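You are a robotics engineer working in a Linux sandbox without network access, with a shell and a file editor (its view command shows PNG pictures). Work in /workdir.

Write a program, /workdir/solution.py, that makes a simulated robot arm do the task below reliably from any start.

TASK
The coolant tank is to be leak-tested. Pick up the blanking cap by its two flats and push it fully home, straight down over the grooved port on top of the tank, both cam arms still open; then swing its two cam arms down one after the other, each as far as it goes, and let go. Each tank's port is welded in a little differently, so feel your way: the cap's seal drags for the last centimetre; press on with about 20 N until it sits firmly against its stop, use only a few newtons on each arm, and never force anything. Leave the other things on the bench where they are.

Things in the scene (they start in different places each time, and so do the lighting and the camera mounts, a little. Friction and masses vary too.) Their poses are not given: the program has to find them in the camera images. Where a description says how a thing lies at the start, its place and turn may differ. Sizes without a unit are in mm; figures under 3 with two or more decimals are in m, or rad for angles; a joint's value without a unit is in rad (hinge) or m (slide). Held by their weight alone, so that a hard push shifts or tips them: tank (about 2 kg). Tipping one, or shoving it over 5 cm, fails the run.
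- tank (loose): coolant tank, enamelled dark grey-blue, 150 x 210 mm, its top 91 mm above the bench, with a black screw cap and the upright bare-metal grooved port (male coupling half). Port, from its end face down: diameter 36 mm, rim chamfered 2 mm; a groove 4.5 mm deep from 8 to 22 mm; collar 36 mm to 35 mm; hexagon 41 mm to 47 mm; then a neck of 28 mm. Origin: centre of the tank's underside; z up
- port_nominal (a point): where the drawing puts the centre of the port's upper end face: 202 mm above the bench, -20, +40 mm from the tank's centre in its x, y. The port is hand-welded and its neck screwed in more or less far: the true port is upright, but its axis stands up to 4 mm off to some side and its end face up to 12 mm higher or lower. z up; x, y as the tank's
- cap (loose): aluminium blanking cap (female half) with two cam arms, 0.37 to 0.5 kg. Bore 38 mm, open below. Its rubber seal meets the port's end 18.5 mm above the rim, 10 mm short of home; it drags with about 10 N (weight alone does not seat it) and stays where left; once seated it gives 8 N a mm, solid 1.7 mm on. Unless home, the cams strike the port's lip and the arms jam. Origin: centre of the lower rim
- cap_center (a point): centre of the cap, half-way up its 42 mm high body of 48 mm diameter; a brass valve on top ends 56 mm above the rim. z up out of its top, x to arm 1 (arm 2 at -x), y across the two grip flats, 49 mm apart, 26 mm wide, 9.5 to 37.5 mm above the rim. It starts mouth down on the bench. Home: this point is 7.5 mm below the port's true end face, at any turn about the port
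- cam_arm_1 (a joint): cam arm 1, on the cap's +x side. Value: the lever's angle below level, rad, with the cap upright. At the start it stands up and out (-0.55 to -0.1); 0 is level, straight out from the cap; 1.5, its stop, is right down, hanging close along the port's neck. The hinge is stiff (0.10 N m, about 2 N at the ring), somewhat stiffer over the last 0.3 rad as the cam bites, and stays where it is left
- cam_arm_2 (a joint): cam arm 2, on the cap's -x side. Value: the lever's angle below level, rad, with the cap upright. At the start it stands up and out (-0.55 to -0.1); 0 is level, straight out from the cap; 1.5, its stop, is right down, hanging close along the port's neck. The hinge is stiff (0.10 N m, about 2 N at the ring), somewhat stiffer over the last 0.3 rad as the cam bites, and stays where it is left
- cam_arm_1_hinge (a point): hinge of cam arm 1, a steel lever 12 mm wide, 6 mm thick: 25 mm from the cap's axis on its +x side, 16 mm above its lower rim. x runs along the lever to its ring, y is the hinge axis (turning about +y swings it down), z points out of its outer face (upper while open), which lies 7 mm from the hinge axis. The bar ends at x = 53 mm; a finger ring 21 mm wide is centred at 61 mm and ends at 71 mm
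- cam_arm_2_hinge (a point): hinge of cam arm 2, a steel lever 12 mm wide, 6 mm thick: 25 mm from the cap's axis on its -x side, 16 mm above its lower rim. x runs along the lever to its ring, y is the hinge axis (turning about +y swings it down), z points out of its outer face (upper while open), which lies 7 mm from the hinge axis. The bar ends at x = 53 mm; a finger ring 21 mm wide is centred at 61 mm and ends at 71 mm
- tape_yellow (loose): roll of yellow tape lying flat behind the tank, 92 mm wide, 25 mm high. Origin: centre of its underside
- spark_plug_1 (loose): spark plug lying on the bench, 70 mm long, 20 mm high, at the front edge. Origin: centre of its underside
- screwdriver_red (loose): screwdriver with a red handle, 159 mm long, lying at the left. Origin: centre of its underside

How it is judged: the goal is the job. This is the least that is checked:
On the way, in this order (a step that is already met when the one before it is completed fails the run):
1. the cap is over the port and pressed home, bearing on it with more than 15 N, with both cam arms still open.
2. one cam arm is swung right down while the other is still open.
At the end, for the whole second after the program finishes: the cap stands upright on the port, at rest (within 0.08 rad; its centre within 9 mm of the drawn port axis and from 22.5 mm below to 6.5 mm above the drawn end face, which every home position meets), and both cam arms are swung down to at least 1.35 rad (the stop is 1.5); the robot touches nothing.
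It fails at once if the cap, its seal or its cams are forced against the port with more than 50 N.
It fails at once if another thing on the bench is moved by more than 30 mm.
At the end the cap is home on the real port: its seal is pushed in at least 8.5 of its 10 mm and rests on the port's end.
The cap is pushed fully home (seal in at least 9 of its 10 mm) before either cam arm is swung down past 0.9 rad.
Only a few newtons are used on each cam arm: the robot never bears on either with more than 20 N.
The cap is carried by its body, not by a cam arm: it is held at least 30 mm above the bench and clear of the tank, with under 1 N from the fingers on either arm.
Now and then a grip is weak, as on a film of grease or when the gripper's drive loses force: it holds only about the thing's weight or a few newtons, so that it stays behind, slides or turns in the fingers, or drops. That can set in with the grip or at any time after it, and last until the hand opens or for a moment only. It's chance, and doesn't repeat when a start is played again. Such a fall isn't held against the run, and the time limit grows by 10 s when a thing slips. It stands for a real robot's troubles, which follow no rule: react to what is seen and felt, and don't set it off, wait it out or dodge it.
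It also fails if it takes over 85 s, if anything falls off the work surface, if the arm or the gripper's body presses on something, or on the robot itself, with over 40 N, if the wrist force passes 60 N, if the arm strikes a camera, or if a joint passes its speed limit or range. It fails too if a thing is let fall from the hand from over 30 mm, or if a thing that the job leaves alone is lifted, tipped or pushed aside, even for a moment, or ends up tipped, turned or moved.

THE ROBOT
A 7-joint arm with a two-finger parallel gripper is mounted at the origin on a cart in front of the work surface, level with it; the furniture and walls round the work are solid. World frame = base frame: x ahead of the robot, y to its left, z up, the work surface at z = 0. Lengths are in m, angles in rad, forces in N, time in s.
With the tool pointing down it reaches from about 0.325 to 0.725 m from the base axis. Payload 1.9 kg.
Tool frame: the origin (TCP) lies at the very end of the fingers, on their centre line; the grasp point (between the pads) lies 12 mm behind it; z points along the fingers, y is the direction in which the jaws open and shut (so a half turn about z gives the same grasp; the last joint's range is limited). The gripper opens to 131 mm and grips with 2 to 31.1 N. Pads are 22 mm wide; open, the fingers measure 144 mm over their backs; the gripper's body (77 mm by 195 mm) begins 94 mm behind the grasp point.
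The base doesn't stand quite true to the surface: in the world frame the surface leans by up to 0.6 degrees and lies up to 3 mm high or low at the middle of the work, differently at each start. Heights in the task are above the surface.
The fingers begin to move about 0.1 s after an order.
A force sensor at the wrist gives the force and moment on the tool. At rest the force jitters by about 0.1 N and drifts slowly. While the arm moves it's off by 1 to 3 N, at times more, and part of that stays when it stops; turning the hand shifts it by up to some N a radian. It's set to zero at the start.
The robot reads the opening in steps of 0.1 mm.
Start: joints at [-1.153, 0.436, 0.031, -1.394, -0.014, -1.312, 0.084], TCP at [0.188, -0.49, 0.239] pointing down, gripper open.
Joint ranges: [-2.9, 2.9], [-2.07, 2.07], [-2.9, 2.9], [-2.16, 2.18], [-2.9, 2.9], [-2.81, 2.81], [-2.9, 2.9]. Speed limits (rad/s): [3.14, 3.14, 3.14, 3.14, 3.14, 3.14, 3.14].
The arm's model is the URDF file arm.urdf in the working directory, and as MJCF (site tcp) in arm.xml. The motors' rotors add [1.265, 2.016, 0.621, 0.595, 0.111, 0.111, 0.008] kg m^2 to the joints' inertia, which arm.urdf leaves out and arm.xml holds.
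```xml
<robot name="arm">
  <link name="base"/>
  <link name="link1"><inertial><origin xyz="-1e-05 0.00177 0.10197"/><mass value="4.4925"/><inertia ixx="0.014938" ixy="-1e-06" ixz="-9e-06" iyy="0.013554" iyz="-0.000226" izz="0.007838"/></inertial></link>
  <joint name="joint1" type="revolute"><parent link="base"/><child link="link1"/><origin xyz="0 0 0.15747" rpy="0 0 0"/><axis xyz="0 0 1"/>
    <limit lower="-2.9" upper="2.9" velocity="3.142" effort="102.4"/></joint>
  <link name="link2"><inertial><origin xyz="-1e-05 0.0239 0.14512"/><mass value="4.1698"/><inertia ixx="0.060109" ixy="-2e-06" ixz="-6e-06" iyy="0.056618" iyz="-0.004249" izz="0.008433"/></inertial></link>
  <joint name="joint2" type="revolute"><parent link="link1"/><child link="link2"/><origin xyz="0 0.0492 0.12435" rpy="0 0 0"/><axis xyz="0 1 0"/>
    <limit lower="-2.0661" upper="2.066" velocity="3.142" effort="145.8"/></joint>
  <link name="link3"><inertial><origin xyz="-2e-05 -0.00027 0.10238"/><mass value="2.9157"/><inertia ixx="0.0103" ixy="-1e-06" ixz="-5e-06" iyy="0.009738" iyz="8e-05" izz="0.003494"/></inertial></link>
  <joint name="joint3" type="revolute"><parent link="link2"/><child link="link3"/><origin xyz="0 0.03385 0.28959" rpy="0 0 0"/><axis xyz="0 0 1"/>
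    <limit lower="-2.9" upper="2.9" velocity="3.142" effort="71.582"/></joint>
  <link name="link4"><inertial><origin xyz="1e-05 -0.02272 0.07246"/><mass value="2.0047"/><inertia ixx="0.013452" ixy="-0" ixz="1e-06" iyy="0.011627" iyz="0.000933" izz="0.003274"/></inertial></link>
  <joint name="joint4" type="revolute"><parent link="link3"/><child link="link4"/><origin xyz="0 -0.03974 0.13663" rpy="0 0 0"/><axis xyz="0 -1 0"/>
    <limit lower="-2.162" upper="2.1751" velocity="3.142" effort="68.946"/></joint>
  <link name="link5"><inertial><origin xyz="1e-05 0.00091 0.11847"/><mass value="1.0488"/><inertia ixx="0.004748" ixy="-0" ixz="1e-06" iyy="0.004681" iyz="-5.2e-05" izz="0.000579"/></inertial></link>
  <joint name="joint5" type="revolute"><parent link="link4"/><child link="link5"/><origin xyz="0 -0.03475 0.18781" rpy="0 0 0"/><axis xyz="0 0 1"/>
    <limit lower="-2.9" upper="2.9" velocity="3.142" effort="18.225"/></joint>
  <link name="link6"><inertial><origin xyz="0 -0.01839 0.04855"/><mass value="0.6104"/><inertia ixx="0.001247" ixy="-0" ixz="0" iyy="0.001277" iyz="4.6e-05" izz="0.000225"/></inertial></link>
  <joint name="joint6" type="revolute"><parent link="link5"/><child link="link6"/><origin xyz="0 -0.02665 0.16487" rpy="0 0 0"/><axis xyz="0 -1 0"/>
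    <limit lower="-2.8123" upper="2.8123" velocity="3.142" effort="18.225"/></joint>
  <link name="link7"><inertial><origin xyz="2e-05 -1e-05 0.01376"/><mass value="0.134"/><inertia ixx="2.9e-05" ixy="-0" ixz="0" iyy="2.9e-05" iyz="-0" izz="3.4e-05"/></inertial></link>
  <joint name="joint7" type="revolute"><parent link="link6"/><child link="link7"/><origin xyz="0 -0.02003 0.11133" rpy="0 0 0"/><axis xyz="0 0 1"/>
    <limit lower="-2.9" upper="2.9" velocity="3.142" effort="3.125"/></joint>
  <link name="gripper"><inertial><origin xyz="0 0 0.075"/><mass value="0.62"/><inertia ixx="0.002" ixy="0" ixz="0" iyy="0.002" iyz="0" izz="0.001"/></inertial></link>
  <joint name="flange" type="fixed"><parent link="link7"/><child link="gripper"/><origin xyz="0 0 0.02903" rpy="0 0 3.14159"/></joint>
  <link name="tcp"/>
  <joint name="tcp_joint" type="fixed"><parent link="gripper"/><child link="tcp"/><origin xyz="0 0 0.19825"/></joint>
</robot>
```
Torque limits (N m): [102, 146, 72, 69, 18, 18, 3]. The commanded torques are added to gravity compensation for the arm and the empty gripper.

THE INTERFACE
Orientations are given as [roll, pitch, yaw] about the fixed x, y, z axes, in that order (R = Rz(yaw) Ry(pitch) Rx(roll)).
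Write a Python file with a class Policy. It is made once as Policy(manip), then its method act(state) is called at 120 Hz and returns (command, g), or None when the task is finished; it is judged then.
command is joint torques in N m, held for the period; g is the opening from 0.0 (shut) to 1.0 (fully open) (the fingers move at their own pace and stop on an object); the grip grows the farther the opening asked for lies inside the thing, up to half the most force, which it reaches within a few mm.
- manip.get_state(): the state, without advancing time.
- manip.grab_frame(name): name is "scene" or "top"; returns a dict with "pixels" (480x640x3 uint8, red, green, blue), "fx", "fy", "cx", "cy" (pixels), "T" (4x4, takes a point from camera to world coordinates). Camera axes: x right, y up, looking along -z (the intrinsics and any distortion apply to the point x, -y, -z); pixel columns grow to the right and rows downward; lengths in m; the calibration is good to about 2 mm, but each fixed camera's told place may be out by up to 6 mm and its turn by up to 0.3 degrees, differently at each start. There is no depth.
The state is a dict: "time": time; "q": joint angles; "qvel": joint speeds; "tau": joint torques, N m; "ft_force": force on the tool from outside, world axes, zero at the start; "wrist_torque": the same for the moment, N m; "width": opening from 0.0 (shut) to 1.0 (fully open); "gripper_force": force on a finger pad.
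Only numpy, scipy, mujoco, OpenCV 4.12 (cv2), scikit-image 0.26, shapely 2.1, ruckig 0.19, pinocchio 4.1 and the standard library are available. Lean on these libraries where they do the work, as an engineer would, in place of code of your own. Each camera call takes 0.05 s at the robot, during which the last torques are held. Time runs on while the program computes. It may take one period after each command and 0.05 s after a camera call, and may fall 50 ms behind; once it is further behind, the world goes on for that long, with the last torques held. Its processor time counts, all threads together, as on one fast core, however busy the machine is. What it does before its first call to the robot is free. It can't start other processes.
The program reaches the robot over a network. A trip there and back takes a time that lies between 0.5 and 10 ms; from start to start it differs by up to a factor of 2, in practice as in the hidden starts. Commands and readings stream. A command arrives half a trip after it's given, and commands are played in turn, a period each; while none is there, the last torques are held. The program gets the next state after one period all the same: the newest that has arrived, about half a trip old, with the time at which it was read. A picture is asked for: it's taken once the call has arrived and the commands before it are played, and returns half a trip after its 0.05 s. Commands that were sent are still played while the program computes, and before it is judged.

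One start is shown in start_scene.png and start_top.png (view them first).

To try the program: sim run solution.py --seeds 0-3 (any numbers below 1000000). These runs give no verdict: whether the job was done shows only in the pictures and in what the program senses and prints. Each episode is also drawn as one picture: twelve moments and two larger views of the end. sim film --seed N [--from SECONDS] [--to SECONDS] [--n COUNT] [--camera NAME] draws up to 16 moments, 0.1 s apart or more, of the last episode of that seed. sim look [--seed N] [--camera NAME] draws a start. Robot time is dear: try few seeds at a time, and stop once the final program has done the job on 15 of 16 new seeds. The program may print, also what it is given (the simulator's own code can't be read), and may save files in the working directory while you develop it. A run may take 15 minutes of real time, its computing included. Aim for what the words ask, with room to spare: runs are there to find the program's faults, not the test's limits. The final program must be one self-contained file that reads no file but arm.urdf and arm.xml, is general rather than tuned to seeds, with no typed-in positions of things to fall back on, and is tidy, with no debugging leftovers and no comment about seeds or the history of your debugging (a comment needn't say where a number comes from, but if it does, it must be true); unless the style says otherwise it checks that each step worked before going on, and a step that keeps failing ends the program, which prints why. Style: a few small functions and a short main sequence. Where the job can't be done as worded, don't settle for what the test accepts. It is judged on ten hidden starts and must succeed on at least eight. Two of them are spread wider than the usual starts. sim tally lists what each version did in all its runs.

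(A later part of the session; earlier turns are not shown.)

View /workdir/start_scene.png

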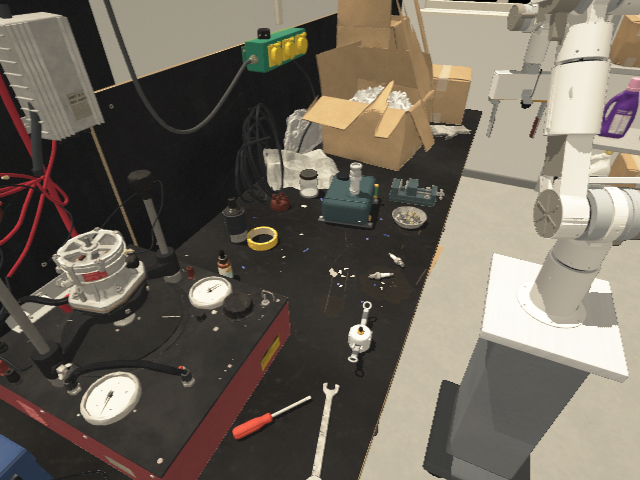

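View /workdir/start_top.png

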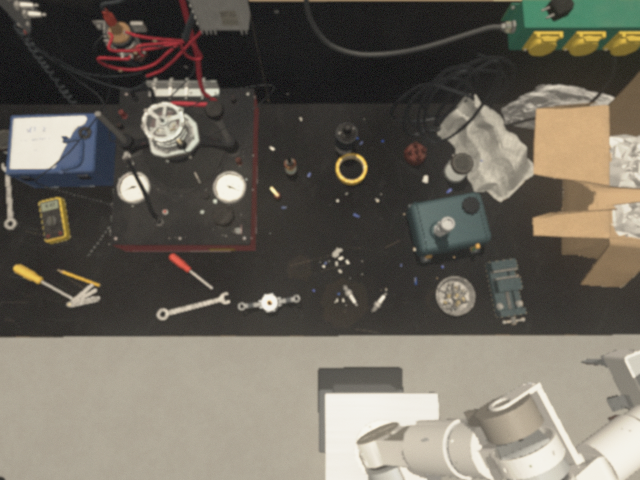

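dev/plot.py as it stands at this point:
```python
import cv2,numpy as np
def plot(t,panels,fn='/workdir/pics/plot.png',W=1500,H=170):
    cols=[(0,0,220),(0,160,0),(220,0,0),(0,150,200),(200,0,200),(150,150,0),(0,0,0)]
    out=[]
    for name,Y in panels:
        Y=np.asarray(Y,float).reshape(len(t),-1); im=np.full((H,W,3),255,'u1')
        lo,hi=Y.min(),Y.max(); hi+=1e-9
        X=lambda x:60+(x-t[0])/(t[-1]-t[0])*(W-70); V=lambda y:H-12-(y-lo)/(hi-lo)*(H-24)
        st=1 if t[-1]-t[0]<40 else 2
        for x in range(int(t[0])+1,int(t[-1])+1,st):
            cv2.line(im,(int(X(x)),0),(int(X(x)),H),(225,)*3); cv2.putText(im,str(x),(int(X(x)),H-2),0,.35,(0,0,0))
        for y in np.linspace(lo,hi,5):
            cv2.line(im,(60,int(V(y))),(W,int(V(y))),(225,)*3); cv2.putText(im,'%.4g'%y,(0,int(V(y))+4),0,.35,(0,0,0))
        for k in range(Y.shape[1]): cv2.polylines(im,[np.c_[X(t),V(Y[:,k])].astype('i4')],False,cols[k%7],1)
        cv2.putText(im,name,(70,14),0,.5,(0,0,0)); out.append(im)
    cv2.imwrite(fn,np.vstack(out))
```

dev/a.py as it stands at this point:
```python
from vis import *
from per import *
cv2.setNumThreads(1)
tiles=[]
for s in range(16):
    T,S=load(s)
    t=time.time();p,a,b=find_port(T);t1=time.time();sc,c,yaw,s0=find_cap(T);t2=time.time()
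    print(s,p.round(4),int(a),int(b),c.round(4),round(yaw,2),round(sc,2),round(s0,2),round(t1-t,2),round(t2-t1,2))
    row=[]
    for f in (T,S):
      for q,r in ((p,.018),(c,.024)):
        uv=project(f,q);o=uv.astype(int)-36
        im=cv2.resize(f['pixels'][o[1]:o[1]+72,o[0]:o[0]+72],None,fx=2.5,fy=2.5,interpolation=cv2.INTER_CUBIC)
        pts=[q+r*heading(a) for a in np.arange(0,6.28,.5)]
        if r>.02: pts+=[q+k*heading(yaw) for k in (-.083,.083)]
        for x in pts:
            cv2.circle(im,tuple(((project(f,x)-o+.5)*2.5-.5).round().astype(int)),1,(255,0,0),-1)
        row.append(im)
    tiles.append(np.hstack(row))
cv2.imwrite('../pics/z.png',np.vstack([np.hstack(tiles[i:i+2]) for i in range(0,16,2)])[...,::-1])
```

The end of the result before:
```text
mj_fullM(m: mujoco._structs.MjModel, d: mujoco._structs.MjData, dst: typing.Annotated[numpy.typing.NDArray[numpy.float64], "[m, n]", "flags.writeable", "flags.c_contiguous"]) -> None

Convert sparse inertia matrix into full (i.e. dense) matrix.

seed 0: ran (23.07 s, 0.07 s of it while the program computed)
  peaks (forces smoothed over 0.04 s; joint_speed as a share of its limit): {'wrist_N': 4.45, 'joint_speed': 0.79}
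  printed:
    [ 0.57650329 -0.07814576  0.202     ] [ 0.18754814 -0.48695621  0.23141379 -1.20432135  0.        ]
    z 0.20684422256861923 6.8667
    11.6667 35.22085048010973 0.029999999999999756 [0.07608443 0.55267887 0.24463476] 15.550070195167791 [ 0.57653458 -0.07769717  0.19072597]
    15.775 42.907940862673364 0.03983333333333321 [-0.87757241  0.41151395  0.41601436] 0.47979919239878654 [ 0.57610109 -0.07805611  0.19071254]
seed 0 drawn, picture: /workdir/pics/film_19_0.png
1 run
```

```bash
cd /workdir/dev; cat > a.py <<'E'
import pickle,numpy as np,cv2
from plot import plot
L,fr=pickle.load(open('../data/t1.pkl','rb'))
g=lambda k:np.array([l[k] for l in L])
t=g('time')
plot(t,[('perr mm',(g('p')-g('goal')[:,:3]).clip(-.005,.005)*1e3),('z',g('p')[:,2]),('qerr mrad',(g('qr')-g('q'))*1e3),('cmd',g('cmd')[5:][np.r_[[0]*5,:len(t)-5]]),('vr',g('vr')[5:][np.r_[[0]*5,:len(t)-5]]),('F',g('ft_force')),('M',g('wrist_torque')),('w',np.c_[g('w'),g('width')*.131].clip(0,.08)),('gf',g('gripper_force'))],H=160)
cv2.imwrite('../pics/z.png',np.vstack([np.hstack([cv2.resize(f['pixels'][y:y+200,x:x+200],None,fx=3.5,fy=3.5,interpolation=cv2.INTER_CUBIC) for f,(x,y) in r]) for r in ([(fr[0],(250,30)),(fr[1],(250,30))],[(fr[2],(250,100)),(fr[3],(250,100))])])[...,::-1])
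E
python a.py
```

View /workdir/pics/plot.png

View /workdir/pics/z.png

View /workdir/pics/film_19_0.png

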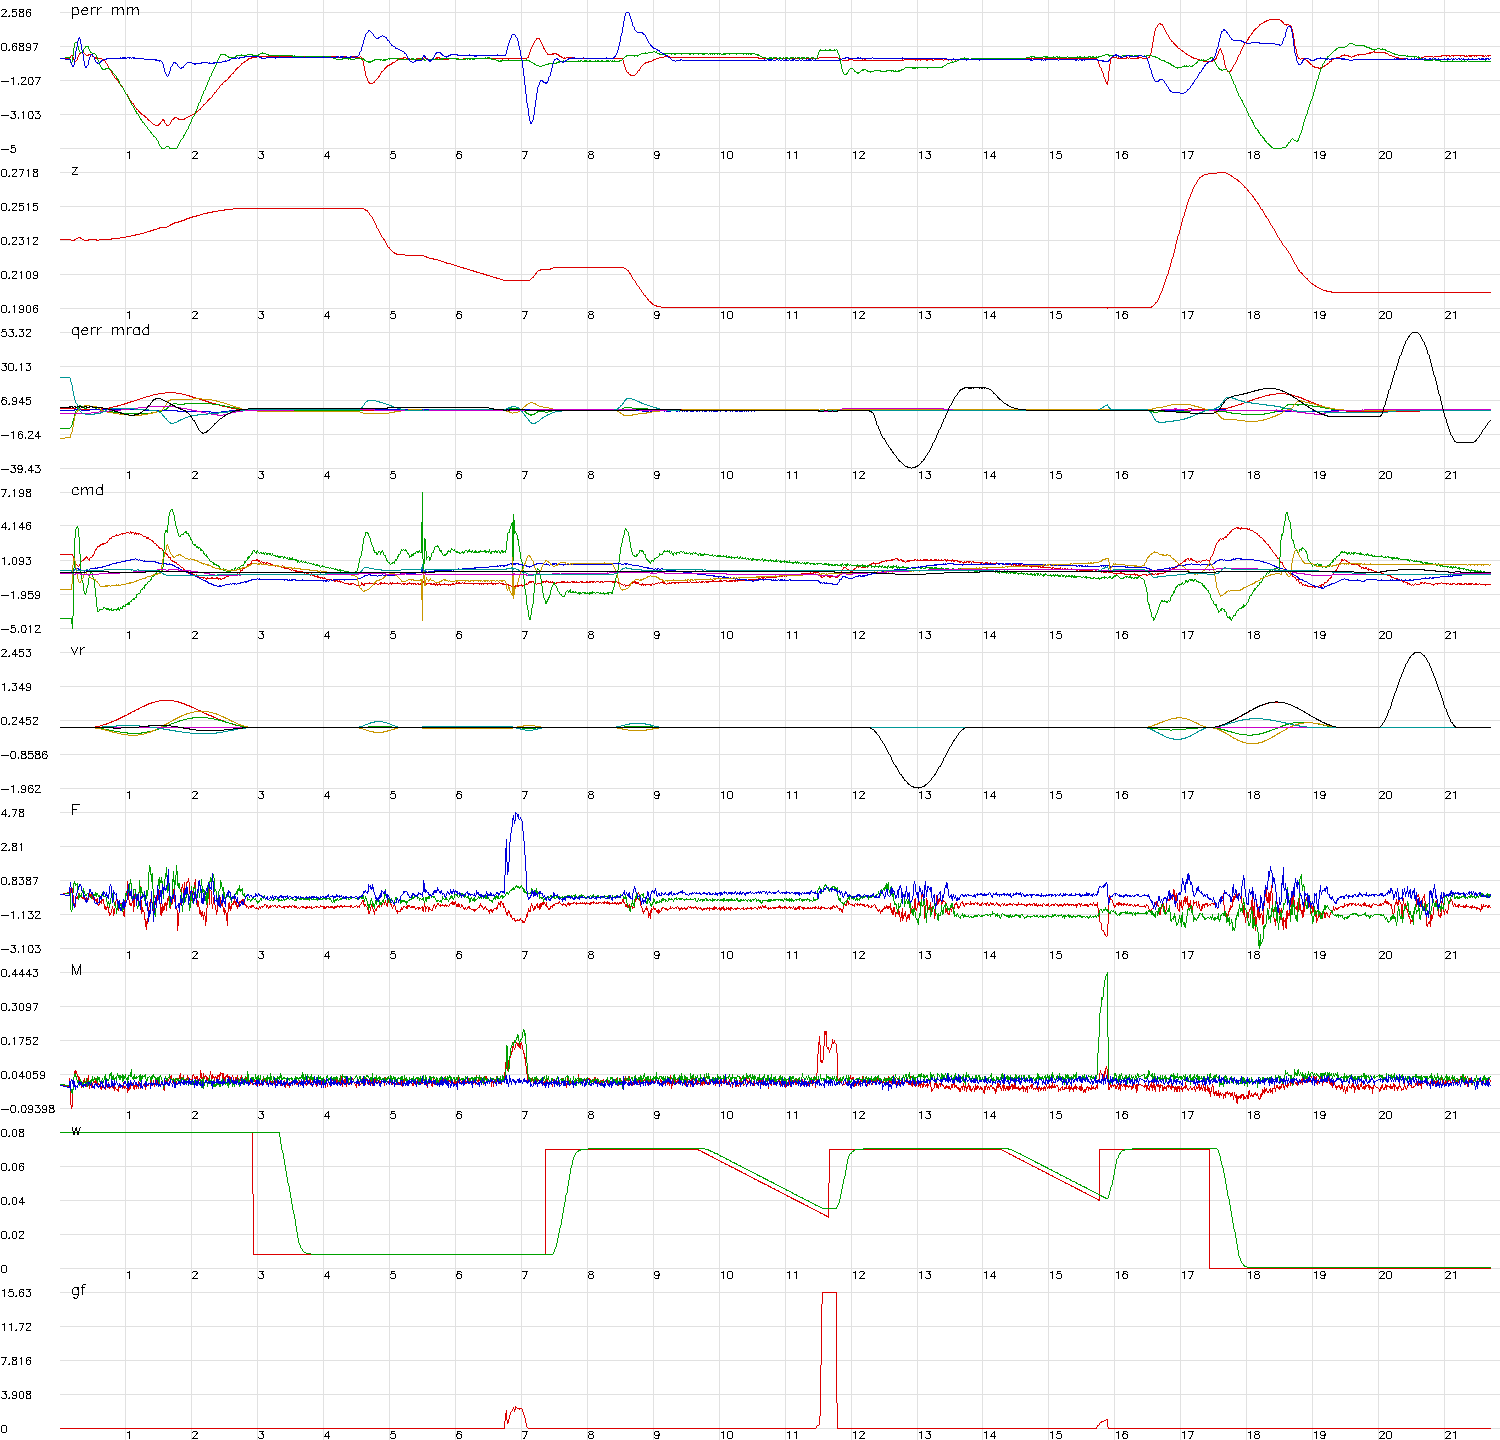

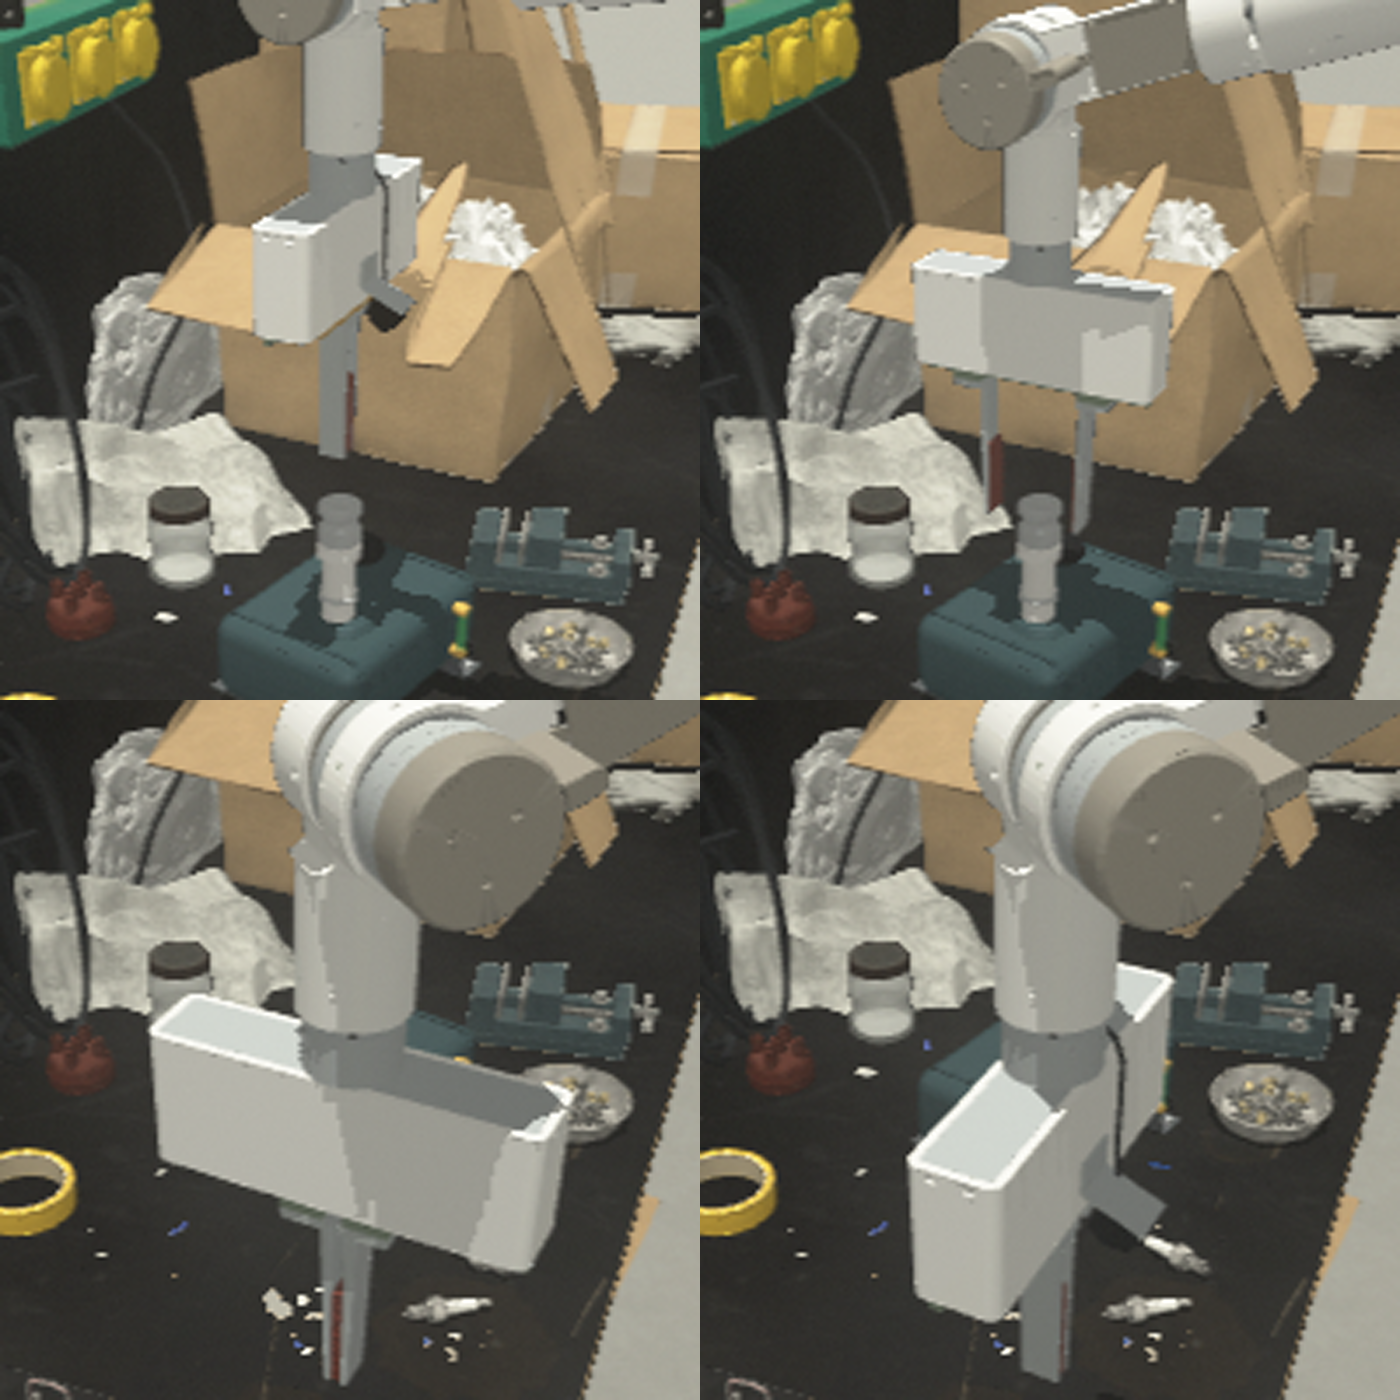

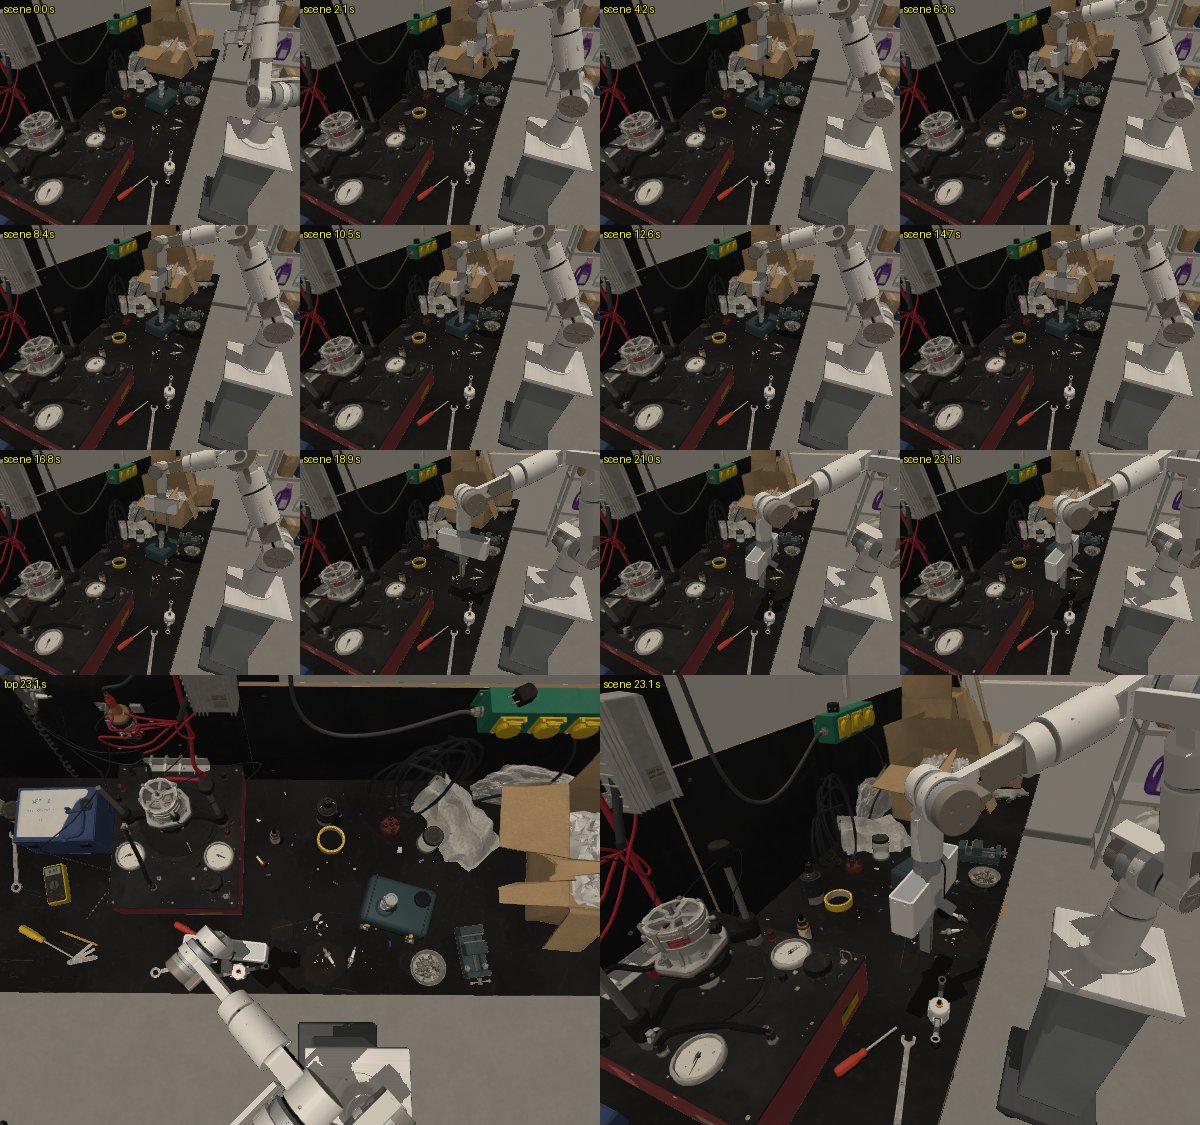

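```bash
cd /workdir; cat > dev/a.py <<'E'
import pickle,numpy as np,mujoco
L,fr=pickle.load(open('data/t1.pkl','rb'))
g=lambda k:np.array([l[k] for l in L])
t=g('time');q=g('q');v=g('qvel');c=g('cmd')
from scipy.ndimage import gaussian_filter1d as gf
m=mujoco.MjModel.from_xml_path('arm.xml');m.opt.gravity[:]=0;d=mujoco.MjData(m)
vs=gf(v,4,axis=0);a=np.gradient(vs,1/120,axis=0);r=[]
for i in range(len(t)):
    d.qpos[:]=q[i];d.qvel[:]=vs[i];d.qacc[:]=a[i];mujoco.mj_inverse(m,d);r.append(d.qfrc_inverse.copy())
r=gf(np.roll(c,1,0),4,axis=0)-np.array(r)
for j in range(7):
    k=(abs(vs[:,j])>.015)&(t>.6)
    if k.sum()>10: print(j,k.sum(),np.linalg.lstsq(np.c_[np.sign(vs[k,j]),vs[k,j],np.ones(k.sum())],r[k,j],rcond=None)[0].round(3))
G=g('gripper_force');W=g('width')*131
for i in np.where((G[1:]>0.01)&(G[:-1]<=0.01))[0]: print(t[i],W[i-1:i+6].round(1),G[i-1:i+6].round(2),g('p')[i])
print(c[(t>3)&(t<4)].mean(0), np.unique(np.diff(t).round(4),return_counts=True))
E
python dev/a.py
```

```text
0 496 [0.536 0.65  0.536]
1 676 [ 1.803e+00  9.750e-01 -1.000e-03]
3 922 [ 0.763  0.348 -0.006]
5 834 [0.194 0.209 0.011]
6 734 [0.033 0.08  0.   ]
6.75 [8. 8. 8. 8. 8. 8. 8.] [0.   0.   1.4  1.97 1.18 0.6  0.5 ] [ 0.57647155 -0.07826173  0.20696413]
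11.475 [37.  36.9 36.8 36.5 36.3 36.2 36.1] [0.   0.   0.27 0.25 0.27 0.33 0.39] [ 0.57648499 -0.07813251  0.19075038]
15.725 [44.  43.9 43.7 43.6 43.3 43.2 43. ] [0.   0.   0.15 0.23 0.26 0.29 0.4 ] [ 0.57649068 -0.07809343  0.19075955]
[ 0.24280304  1.16642658 -0.69959633  0.40294563 -0.21278398 -0.18463624
 -0.02461702] (array([0.0083, 0.0084, 0.0666, 0.0667, 0.075 , 0.1417]), array([1707,  854,    1,    1,    1,    1]))
```

```bash
cd /workdir; cat > solution.py <<'E'
"""Fit a cam-lock blanking cap to the port of a coolant tank.

The top camera finds the port and the cap to about a centimetre. The fingers then
feel where the port really is, which also corrects the camera. Every step is a
generator that sets the arm's goal and yields once per control period.
"""
import cv2
import mujoco
import numpy as np
from scipy.spatial.transform import Rotation

DT = 1 / 120
UP = np.array([0.0, 0.0, 1.0])
MAX_OPENING, FINGER_HALF_WIDTH = 0.131, 0.011
WORK_AREA = (0.15, 0.88, -0.42, 0.60)      # searched x and y range
LOOKOUT = np.array([0.35, -0.27, 0.28])    # the arm leaves the top camera's view free here

PORT_Z, PORT_RADIUS = 0.202, 0.018
CAP_HEIGHT, CAP_RADIUS, CAP_FLATS = 0.042, 0.024, 0.049
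HOME_DEPTH = 0.0285                        # cap's rim below the port's end face
HINGE_RADIUS, HINGE_HEIGHT, LEVER_FACE = 0.025, 0.016, 0.007

GRIP_HEIGHT = 0.012                        # fingertips above the cap's rim
CLEARANCE = 0.045 * UP                     # fingertips above the port when travelling
PUSH_RADIUS, PUSH_LEAN = 0.050, 0.2        # where a lever is pushed; the hand leans outward
LIGHT_FORCE, SEAT_FORCE, LEVER_FORCE = 4.5, 21.0, 7.0


class Failed(Exception):
    """A step did not work; the message says why."""


def heading(angle):
    return np.array([np.cos(angle), np.sin(angle), 0.0])


def azimuth(point):
    return np.arctan2(point[1], point[0])


def nearest_yaw(yaw, reference):
    """The yaw, give or take half turns, that is closest to the reference."""
    return yaw - np.pi * np.round((yaw - reference) / np.pi)


# ---------------------------------------------------------------- vision

def plan_view(frame, area, z, step):
    """World points on a level grid at height z, and the frame's colours there."""
    x, y = np.mgrid[area[0]:area[1]:step, area[2]:area[3]:step]
    points = np.dstack([x, y, np.full_like(x, z)])
    c = ((points - frame["T"][:3, 3]) @ frame["T"][:3, :3]).astype("f4")
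    u = frame["cx"] - frame["fx"] * c[..., 0] / c[..., 2]
    v = frame["cy"] + frame["fy"] * c[..., 1] / c[..., 2]
    return points, cv2.remap(frame["pixels"], u, v, cv2.INTER_LINEAR).astype("f4") / 255


def largest_blob(mask, min_pixels, name):
    count, labels, stats, _ = cv2.connectedComponentsWithStats(mask.astype("u1"))
    if count < 2 or stats[1:, cv2.CC_STAT_AREA].max() < min_pixels:
        raise Failed(f"the {name} is not in sight")
    return labels == 1 + stats[1:, cv2.CC_STAT_AREA].argmax()


def find_port(frame):
    """Centre of the port's end face, supposing that it is at its drawn height."""
    points, view = plan_view(frame, WORK_AREA, PORT_Z, 0.0015)
    redness = cv2.GaussianBlur(cv2.cvtColor(view, cv2.COLOR_RGB2Lab)[..., 1], (0, 0), 2)
    enamel = (redness < np.median(redness) - 4).astype("u1")
    tank = largest_blob(cv2.morphologyEx(enamel, cv2.MORPH_OPEN, np.ones((13, 13))), 5000, "tank")
    hull = cv2.convexHull(cv2.findNonZero(tank.astype("u1")))
    inside = cv2.fillConvexPoly(np.zeros_like(enamel), hull, 1) > 0
    red = view[..., 0]
    metal = red > (np.median(red[tank]) + np.percentile(red[inside], 98)) / 2
    port = points[largest_blob(metal & inside, 250, "port")]
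    # The port's flank shows towards the camera; its far half disc is all end face.
    away = heading(azimuth(port.mean(0) - frame["T"][:3, 3]))
    depth = port @ away
    half_disc = port[depth > np.percentile(depth, 99) + 0.001 - PORT_RADIUS]
    return half_disc.mean(0) - away * 4 * PORT_RADIUS / (3 * np.pi)


def cap_template(yaw, step):
    """Brightness of the open cap seen from above, and the mask where it counts."""
    x, y = np.mgrid[-0.104:0.1041:step, -0.104:0.1041:step]
    u, v = abs(x * np.cos(yaw) + y * np.sin(yaw)), abs(y * np.cos(yaw) - x * np.sin(yaw))
    r, ring = np.hypot(u, v), np.hypot(u - 0.083, v)
    parts = [r < 0.006, r < CAP_RADIUS + 0.001, ring < 0.005, ring < 0.0105, (v < 0.006) & (u < 0.08)]
    shade = np.select(parts, [0.5, 1.0, 0.1, 0.7, 0.6]).astype("f4")
    mask = (r < 0.036) | ((v < 0.016) & (u < 0.1))
    return cv2.GaussianBlur(shade, (0, 0), 0.002 / step), mask.astype("f4")


def match_cap(frame, area, step, yaws):
    points, view = plan_view(frame, area, CAP_HEIGHT, step)
    grey, matches = view.mean(2), []
    for yaw in yaws:
        template, mask = cap_template(yaw, step)
        score = cv2.matchTemplate(grey, template, cv2.TM_CCOEFF_NORMED, mask=mask)
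        _, best, _, (j, i) = cv2.minMaxLoc(np.where(abs(score) <= 1, score, 0))
        matches.append((best, points[i + len(mask) // 2, j + len(mask) // 2], yaw))
    return max(matches, key=lambda match: match[0])


def find_cap(frame):
    """Centre of the cap's rim on the bench, and the direction of its arms."""
    _, (x, y, _), yaw = match_cap(frame, WORK_AREA, 0.004, np.arange(0, np.pi, 0.1))
    near = (x - 0.112, x + 0.112, y - 0.112, y + 0.112)
    score, top, yaw = match_cap(frame, near, 0.001, yaw + np.linspace(-0.08, 0.08, 9))
    if score < 0.65:
        raise Failed("no upright cap is in sight")
    return top - CAP_HEIGHT * UP, yaw


# ---------------------------------------------------------------- servo

class Arm:
    """Tracks goal = [x, y, z, roll, pitch, yaw]; all angles zero is pointing down."""

    BANDWIDTH, INTEGRAL_RATE = 20.0, 4.0
    DRY_FRICTION = np.array([0.8, 1.3, 0.5, 0.55, 0.14, 0.14, 0.025])
    VISCOUS_FRICTION = np.array([0.6, 0.9, 0.4, 0.35, 0.2, 0.2, 0.07])
    FLIP = np.diag([1.0, -1.0, -1.0])

    def __init__(self):
        self.model = mujoco.MjModel.from_xml_path("arm.xml")
        self.data = mujoco.MjData(self.model)
        self.goal, self.opening = None, MAX_OPENING
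        self.force, self.v_ref, self.integral = np.zeros(3), np.zeros(7), np.zeros(7)

    def kinematics(self, q):
        self.data.qpos[:] = q
        mujoco.mj_fwdPosition(self.model, self.data)
        jacobian = np.zeros((6, 7))
        mujoco.mj_jacSite(self.model, self.data, jacobian[:3], jacobian[3:], 0)
        turn = Rotation.from_matrix(self.data.site_xmat[0].reshape(3, 3) @ self.FLIP)
        return self.data.site_xpos[0].copy(), turn, jacobian

    def sense(self, state):
        self.q, self.v = state["q"], state["qvel"]
        self.width, self.pad_force = state["width"] * MAX_OPENING, state["gripper_force"]
        self.force = self.force + 0.3 * (state["ft_force"] - self.force)
        self.tcp, turn, _ = self.kinematics(self.q)
        self.inertia = np.zeros((7, 7))
        mujoco.mj_fullM(self.model, self.data, self.inertia)
        if self.goal is None:
            self.goal, self.q_ref = np.r_[self.tcp, turn.as_euler("xyz")], self.q

    def ik_step(self, q):
        """A damped least-squares step with joint 3 held and the elbow kept bent."""
        tcp, turn, jacobian = self.kinematics(q)
        error = np.r_[self.goal[:3] - tcp, (Rotation.from_euler("xyz", self.goal[3:]) * turn.inv()).as_rotvec()]
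        jacobian[:, 2] = 0
        q = q + jacobian.T @ np.linalg.solve(jacobian @ jacobian.T + 2e-4 * np.eye(6), error)
        q[3] = min(q[3], -0.15)
        return q

    def torque(self):
        q_ref = self.ik_step(self.ik_step(self.q_ref))
        v_ref = (q_ref - self.q_ref) / DT
        a_ref = (v_ref - self.v_ref) / DT
        self.q_ref, self.v_ref = q_ref, v_ref
        spring = self.inertia @ (q_ref - 1.5 * DT * v_ref - self.q) * self.BANDWIDTH ** 2
        self.integral += self.INTEGRAL_RATE * DT * spring
        friction = self.DRY_FRICTION * np.tanh(v_ref / 0.01) + self.VISCOUS_FRICTION * v_ref
        damping = 1.6 * self.BANDWIDTH * (v_ref - self.v)
        return self.inertia @ (a_ref + damping) + spring + self.integral + friction


# ---------------------------------------------------------------- motions

def wait(seconds):
    for _ in range(round(seconds / DT)):
        yield


def move(arm, point, yaw=None, lean=0.0, speed=0.45):
    """A smooth straight move."""
    start = arm.goal.copy()
    end = np.r_[point, 0.0, lean, start[5] if yaw is None else yaw]
    distance = np.linalg.norm(end[:3] - start[:3]) + 0.3 * abs(end[4] - start[4])
    wrist_turn = abs(end[5] - start[5] - azimuth(end) + azimuth(start))
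    seconds = max(0.3, 1.9 * distance / speed, np.sqrt(5 * distance), 0.9 * wrist_turn)
    for u in np.linspace(0, 1, round(seconds / DT)):
        arm.goal = start + (end - start) * u ** 3 * (10 - 15 * u + 6 * u * u)
        yield


def guarded(arm, motion, limit, name):
    """Run a motion, and stop it if the hand runs into something."""
    zero = arm.force
    for _ in motion:
        if np.linalg.norm(arm.force - zero) > limit:
            arm.goal[:3] = arm.tcp
            raise Failed(f"the hand bumped into something {name}")
        yield


def set_opening(arm, opening):
    arm.opening = opening
    yield from wait(0.25 + abs(opening - arm.width) / 0.2)


def touch(arm, direction, reach):
    """Creep along until a finger touches; return the TCP's place then."""
    zero = arm.force
    for _ in wait(reach / 0.02):
        if arm.pad_force > 0.1 or np.linalg.norm(arm.force - zero) > 3:
            return arm.tcp
        arm.goal[:3] += 0.02 * DT * direction
        yield
    raise Failed("the port was not felt where it was seen")


def press(arm, zero, force, floor, speed=0.02):
    """Bear down, giving way sideways, until the force stays or the TCP is at the floor.

    Returns whether the hand came to rest with that force.
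    """
    heights = []
    for _ in wait(6):
        load = arm.force - zero
        sideways = load[:2] - np.clip(load[:2], -0.8, 0.8)
        arm.goal[:2] += np.clip(0.004 * sideways, -0.01, 0.01) * DT
        arm.goal[2] += np.clip(max(0.002, speed / force) * (load[2] - force), -speed, speed) * DT
        heights = heights + [arm.tcp[2]] if abs(load[2] - force) < 2.5 else []
        if len(heights) > 36 and np.ptp(heights[-36:]) < 0.0003:
            return True
        if arm.tcp[2] < floor:
            break
        yield
    return False


# ---------------------------------------------------------------- steps

def feel_port(arm, seen):
    """Touch the port on its end face and from two sides; return the face's centre."""
    port, yaw = seen.copy(), azimuth(seen)
    arm.opening = 0.008
    yield from move(arm, port + CLEARANCE, yaw)
    yield from move(arm, port + 0.022 * UP)
    port[2] = (yield from touch(arm, -UP, 0.044))[2]
    yield from move(arm, port + 0.008 * UP)
    yield from set_opening(arm, 0.072)
    yield from guarded(arm, move(arm, port - 0.014 * UP, speed=0.06), 5, "beside the port")
    for hand_yaw in (yaw, yaw + np.pi / 2):
        yield from move(arm, port - 0.014 * UP, hand_yaw)
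        across = heading(hand_yaw + np.pi / 2)
        contact = yield from touch(arm, across, 0.036)
        port += across * ((contact - port) @ across - arm.width / 2 + PORT_RADIUS)
    yield from move(arm, port - 0.014 * UP)
    yield from move(arm, port + CLEARANCE)
    return port


def holding(arm):
    return abs(arm.width - CAP_FLATS) < 0.004 and arm.pad_force > 1


def while_holding(arm, motion):
    """Run a motion to its end, and check that the cap came along."""
    yield from motion
    if not holding(arm):
        raise Failed("the cap slipped out of the fingers")


def pick_cap(arm, cap, yaw):
    """Grip the cap by its flats, and check by its weight that it lifts."""
    grip = cap + GRIP_HEIGHT * UP
    arm.opening = CAP_FLATS + 0.019
    yield from move(arm, np.r_[cap[:2], arm.goal[2]], nearest_yaw(yaw, azimuth(cap)))
    yield from move(arm, grip + 0.055 * UP)
    yield from guarded(arm, move(arm, grip, speed=0.1), 7, "beside the cap")
    yield from wait(0.1)
    zero = arm.force
    yield from set_opening(arm, CAP_FLATS - 0.015)
    yield from while_holding(arm, move(arm, grip + 0.015 * UP))
    yield from wait(0.3)
    if not holding(arm) or zero[2] - arm.force[2] < 2.5:
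        raise Failed("the cap stayed on the bench")


def carry(arm, port):
    """Bring the cap over the port, its arms square to the robot's reach."""
    over = port + CLEARANCE
    yield from while_holding(arm, move(arm, np.r_[arm.goal[:2], over[2]]))
    turn = nearest_yaw(np.pi / 2, arm.goal[5] - azimuth(arm.goal))
    yield from while_holding(arm, move(arm, over, azimuth(port) + turn))
    yield from while_holding(arm, wait(0.25))


def push_on(arm, port):
    """Find the port's mouth with a light touch, push the cap down it and let go."""
    zero, along = arm.force, heading(arm.goal[5])
    rim_level = port[2] + GRIP_HEIGHT
    # The jaws centre the cap across its flats, so it is searched for along its arms.
    for offset in (0.0, 0.0035, -0.0035, 0.007, -0.007):
        yield from move(arm, np.r_[(port + offset * along)[:2], arm.goal[2]])
        if np.linalg.norm((arm.force - zero)[:2]) > 2.5:
            break
        yield from while_holding(arm, press(arm, zero, LIGHT_FORCE, rim_level - 0.014))
        if arm.tcp[2] < rim_level - 0.010:
            break
        yield from move(arm, arm.tcp + 0.005 * UP)
    else:
        raise Failed("the cap does not go over the port")
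    yield from press(arm, zero, SEAT_FORCE, rim_level - HOME_DEPTH - 0.008)
    yield from press(arm, zero, LIGHT_FORCE, port[2] - HOME_DEPTH)
    yield from set_opening(arm, CAP_FLATS + 0.016)


def let_go(arm, cap, port):
    """Stand the cap back on the bench if it is still held, and clear the camera's view."""
    level = port[2] + CLEARANCE[2]
    if holding(arm) and arm.tcp[2] > cap[2] + 0.04:
        yield from move(arm, np.r_[arm.goal[:2], level])
        yield from move(arm, np.r_[cap[:2], level])
        yield from move(arm, cap + (GRIP_HEIGHT + 0.035) * UP)
    if holding(arm):
        yield from press(arm, arm.force, LIGHT_FORCE, cap[2] + GRIP_HEIGHT - 0.004)
    yield from set_opening(arm, CAP_FLATS + 0.019)
    yield from move(arm, np.r_[arm.goal[:2], level])
    yield from move(arm, LOOKOUT, azimuth(LOOKOUT) + arm.goal[5] - azimuth(arm.goal), speed=0.6)
    yield from wait(0.2)


def seat(arm, port):
    """Press on the cap's top, where no grip can slip, and check by its height that it is home."""
    top = port + (CAP_HEIGHT - HOME_DEPTH) * UP
    yield from move(arm, top + 0.016 * UP)
    yield from set_opening(arm, 0.024)
    firm = yield from press(arm, arm.force, SEAT_FORCE, top[2] - 0.006)
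    proud = arm.tcp[2] - top[2]
    yield from move(arm, port + CLEARANCE)
    if not firm or proud > 0.0005:
        raise Failed(f"the cap is not home: its top is {1000 * proud:+.1f} mm off")


def swing(arm, port, side):
    """Push one cam arm down to its stop with the edge of the shut fingers."""
    out = side * heading(arm.goal[5])
    hinge = port + HINGE_RADIUS * out + (HINGE_HEIGHT - HOME_DEPTH) * UP

    def normal(angle):
        return np.sin(angle) * out + np.cos(angle) * UP

    def fingertip(angle):
        stand_off = LEVER_FACE + FINGER_HALF_WIDTH * abs(np.sin(angle - PUSH_LEAN))
        return hinge + PUSH_RADIUS * normal(angle + np.pi / 2) + stand_off * normal(angle)

    angle, lean = -0.75, side * PUSH_LEAN
    arm.opening = 0.002
    yield from move(arm, np.r_[fingertip(angle)[:2], arm.goal[2]], lean=lean)
    yield from move(arm, fingertip(angle), lean=lean)
    zero = arm.force
    while angle < 1.9 and np.linalg.norm(arm.force - zero) < LEVER_FORCE:
        angle += np.interp(angle, [-0.75, -0.6, 1.0, 1.3], [0.3, 0.9, 0.9, 0.3]) * DT
        arm.goal[:3] = fingertip(angle)
        yield
    reached = min(np.arange(-0.75, 1.9, 0.02), key=lambda a: abs((arm.tcp - fingertip(a)) @ normal(a)))
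    yield from move(arm, arm.tcp + 0.012 * normal(reached), lean=lean)
    yield from move(arm, np.r_[arm.goal[:2], port[2] + CLEARANCE[2]], lean=lean)
    if not 1.4 < reached < 1.7:
        raise Failed(f"a cam arm stopped at {reached:.2f} rad")


def retry(arm, tries, step, *args):
    """Repeat a step at the port that failed, from clear above it."""
    for left in reversed(range(tries)):
        try:
            return (yield from step(arm, *args))
        except Failed as why:
            if not left:
                raise
            print(f"trying again: {why}")
            yield from move(arm, np.r_[arm.goal[:2], max(arm.goal[2], PORT_Z + CLEARANCE[2])])


def fit_cap(arm, manip, cap, yaw, port, camera_error):
    """Get the cap onto the port; after a slip, find it and pick it up again."""
    for left in reversed(range(4)):
        try:
            yield from pick_cap(arm, cap + camera_error, yaw)
            yield from carry(arm, port)
            return (yield from push_on(arm, port))
        except Failed as why:
            yield from let_go(arm, cap + camera_error, port)
            if not left:
                raise
            print(f"trying again: {why}")
            cap, yaw = find_cap(manip.grab_frame("top"))


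def job(arm, manip):
    frame = manip.grab_frame("top")
    seen = find_port(frame)
    cap, yaw = find_cap(frame)
    yield from wait(0.1)
    port = yield from retry(arm, 2, feel_port, seen)
    eye = frame["T"][:3, 3]
    camera_error = port - eye - (seen - eye) * (port[2] - eye[2]) / (seen[2] - eye[2])
    yield from fit_cap(arm, manip, cap, yaw, port, camera_error)
    yield from retry(arm, 2, seat, port)
    for side in (1, -1):
        yield from retry(arm, 2, swing, port, side)
    yield from wait(0.3)
    print("done: the cap is home and both cam arms are down")


class Policy:
    def __init__(self, manip):
        self.arm = Arm()
        self.job = job(self.arm, manip)

    def act(self, state):
        self.arm.sense(state)
        try:
            next(self.job)
        except StopIteration:
            return None
        except Failed as why:
            print(f"giving up: {why}")
            return None
        return self.arm.torque(), self.arm.opening / MAX_OPENING
E
cat > dev/tail.py <<'E'


# ---- development logging
import pickle as _pk, functools as _ft
_EV=[]; _S={'t':0}; _FR=[]
def _wrap(name):
    f=globals()[name]
    def g(arm,*a,**k):
        t=_S['t']
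        try:
            r=yield from f(arm,*a,**k)
        except Failed as e:
            print('%5.1f-%5.1f %s FAILED %s'%(t,_S['t'],name,e)); raise
        ex=' '.join(str(np.round(x*1000,1)) for x in ([r] if isinstance(r,np.ndarray) else []))
        if name=='press': ex='%s F=%s'%(r,(arm.force-a[0]).round(1))
        print('%5.1f-%5.1f %s tcp=%s w=%.1f %s'%(t,_S['t'],name,(arm.tcp*1000).round(1),arm.width*1000,ex))
        return r
    globals()[name]=g
for _n in ('feel_port','pick_cap','carry','press','let_go','seat','swing'): _wrap(_n)
_P=Policy
class _M:
    def __init__(s,m): s.m=m
    def grab_frame(s,n):
        f=s.m.grab_frame(n); _FR.append(f); return f
class Policy(_P):
    def __init__(s,m):
        super().__init__(_M(m)); s.log=[]; s.loc={}
    def act(s,st):
        _S['t']=st['time']
        r=super().act(st); a=s.arm
        g=s.job
        while g is not None and getattr(g,'gi_frame',None) is not None:
            L=g.gi_frame.f_locals
            for k in ('reached','proud','camera_error'):
                if k in L and not np.array_equal(s.loc.get(k),L[k]): s.loc[k]=L[k]; print('      ',k,np.round(L[k],4))
            g=g.gi_yieldfrom
        s.log.append((st['time'],*a.tcp,*a.goal,*st['ft_force'],*st['wrist_torque'],a.width,a.opening,a.pad_force,*a.q))
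        if r is None or (st['time']>84 and len(s.log)%60==0):
            n='%05d'%int(abs(_FR[0]['T'][0,3])*1e7%1e5)
            _pk.dump((np.array(s.log),_FR),open('/workdir/data/r%s.pkl'%n,'wb')); print('log',n)
        return r
E
cat > dev/go.sh <<'E'
cd /workdir; cat solution.py dev/tail.py > dev/logged.py; sim run dev/logged.py --seeds $1
E
cat > dev/pl.py <<'E'
import sys,pickle,numpy as np
from plot import plot
L,_=pickle.load(open(f'/workdir/data/r{sys.argv[1]}.pkl','rb'))
if len(sys.argv)>2: L=L[(L[:,0]>float(sys.argv[2]))&(L[:,0]<float(sys.argv[3]))]
plot(L[:,0],[('z',L[:,[3,6]]),('xy',L[:,1:3]-L[-1,1:3]),('err mm',(L[:,1:4]-L[:,4:7])*1e3),('F',L[:,10:13]),('M',L[:,13:16]),('w',L[:,16:18].clip(0,.08)),('gf',L[:,18])],H=180)
E
cat > dev/ik.py <<'E'
import sys; sys.path.insert(0,'/workdir')
from solution import *
import pickle
st=pickle.load(open('data/s0.pkl','rb'))['st']
for port in ([.68,-.04,.22],[.70,-.13,.215],[.71,.0,.215],[.48,.08,.2]):
    port=np.array(port)
    a=Arm(); a.sense(st); out=[]
    def seq():
        yield from move(a,port+CLEARANCE,azimuth(port))
        yield from move(a,port-.014*UP)
        yield from move(a,port+CLEARANCE,azimuth(port)+1.57)
        yield from move(a,np.r_[.33,.4,a.goal[2]],.88-1.57)
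        yield from move(a,np.r_[.33,.4,.01])
        yield from move(a,np.r_[.33,.4,.26])
        yield from move(a,LOOKOUT,azimuth(LOOKOUT)+a.goal[5]-azimuth(a.goal),speed=.6)
        yield from move(a,port+CLEARANCE,azimuth(port)-1.57)
        for s in (1,-1): yield from move(a,port+CLEARANCE+s*.055*heading(a.goal[5]),lean=s*.2)
    for _ in seq():
        a.torque(); out.append(np.r_[a.q_ref,a.v_ref,np.linalg.norm(a.kinematics(a.q_ref)[0]-a.goal[:3])])
    o=np.array(out); print(port,o[:,:7].min(0).round(2),o[:,:7].max(0).round(2),abs(o[:,7:14]).max(0).round(2),o[:,14].max().round(4))
E
python dev/ik.py
```

```text
[ 0.68 -0.04  0.22] [-1.15 -0.    0.03 -1.86 -0.22 -1.8  -1.51] [ 0.93  0.93  0.03 -0.43  0.18 -0.75  1.79] [1.71 0.77 0.   1.28 0.71 1.06 2.15] 0.0
[ 0.7   -0.13   0.215] [-1.15 -0.    0.03 -1.86 -0.26 -2.09 -1.51] [ 0.93  1.22  0.03 -0.15  0.19 -0.75  1.79] [1.71 0.95 0.   1.73 0.75 1.04 2.17] 0.0968
[0.71  0.    0.215] [-1.15 -0.    0.03 -1.86 -0.25 -2.04 -1.51] [ 0.93  1.18  0.03 -0.15  0.19 -0.75  1.79] [1.71 0.83 0.   1.49 0.74 1.04 2.14] 0.0721
[0.48 0.08 0.2 ] [-1.15 -0.    0.03 -1.86 -0.21 -1.36 -1.48] [ 0.93  0.7   0.03 -1.37  0.19 -0.75  1.95] [1.71 0.64 0.   0.76 0.73 1.04 2.11] 0.0
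```

```bash
cd /workdir; python - <<'E'
s=open('solution.py').read()
a=s.index('        """A damped least-squares step'); b=s.index('    def torque')
s=s[:a]+'''        """A damped least-squares step with joint 3 held; at full reach the elbow is held too."""
        tcp, turn, jacobian = self.kinematics(q)
        twist = (Rotation.from_euler("xyz", self.goal[3:]) * turn.inv()).as_rotvec()
        error = np.r_[self.goal[:3] - tcp, 0.1 * twist]
        jacobian[3:] *= 0.1
        for held in (2, 3):
            jacobian[:, held] = 0
            stepped = q + np.linalg.solve(jacobian.T @ jacobian + 2e-5 * np.eye(7), jacobian.T @ error)
            if stepped[3] < self.STRAIGHTEST_ELBOW:
                break
        return stepped

'''+s[b:]
s=s.replace("    FLIP = np","    STRAIGHTEST_ELBOW = -0.15\n    FLIP = np")
open('solution.py','w').write(s)
E
python dev/ik.py && bash dev/go.sh 0
```

```text
[ 0.68 -0.04  0.22] [-1.15 -0.    0.03 -1.86 -0.22 -1.8  -1.51] [ 0.93  0.93  0.03 -0.43  0.18 -0.75  1.79] [1.71 0.77 0.   1.28 0.71 1.06 2.15] 0.0
[ 0.7   -0.13   0.215] [-1.15 -0.    0.03 -1.86 -0.24 -1.91 -1.51] [ 0.93  1.1   0.03 -0.15  0.18 -0.75  1.79] [1.71 0.95 0.   1.73 0.74 1.04 2.17] 0.0008
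[0.71  0.    0.215] [-1.15 -0.    0.03 -1.86 -0.24 -1.91 -1.51] [ 0.93  1.1   0.03 -0.15  0.18 -0.75  1.79] [1.71 0.83 0.   1.49 0.74 1.04 2.14] 0.0007
[0.48 0.08 0.2 ] [-1.15 -0.    0.03 -1.86 -0.21 -1.36 -1.48] [ 0.93  0.7   0.03 -1.37  0.19 -0.75  1.95] [1.71 0.64 0.   0.76 0.73 1.04 2.11] 0.0
seed 0: ran (42.27 s, 0.34 s of it while the program computed)
  peaks (forces smoothed over 0.04 s; joint_speed as a share of its limit): {'wrist_N': 27.07, 'joint_speed': 0.66}
  printed:
      0.5- 10.3 feel_port tcp=[572.4 -77.2 250.6] w=72.0 [572.5 -77.1 206.9]
           camera_error [-0.0027  0.0003  0.    ]
     10.3- 15.4 pick_cap tcp=[378.2 364.   26. ] w=48.9 
     15.4- 18.8 carry tcp=[572.4 -77.  251.9] w=48.9 
     19.1- 21.5 press tcp=[572.5 -77.1 204.8] w=48.9 False F=[0.  0.2 0. ]
     21.5- 23.7 press tcp=[572.6 -77.2 186.4] w=48.9 True F=[ 0.6 -1.3 20.1]
     23.7- 24.6 press tcp=[571.7 -76.1 186.6] w=48.9 True F=[-0.4 -0.1  4. ]
     25.9- 28.1 press tcp=[572.4 -77.  220. ] w=24.0 True F=[ 1.3 -0.5 18.7]
           proud -0.0004
     24.9- 28.5 seat tcp=[568.5 -73.4 247.2] w=24.0 
           reached 1.63
     28.5- 34.5 swing tcp=[579.2 -26.3 250.8] w=2.0 
           reached 1.59
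     34.5- 40.7 swing tcp=[ 565.3 -130.3  250.8] w=2.0 
    done: the cap is home and both cam arms are down
    log 79444
seed 0 drawn, picture: /workdir/pics/film_20_0.png
1 run
```

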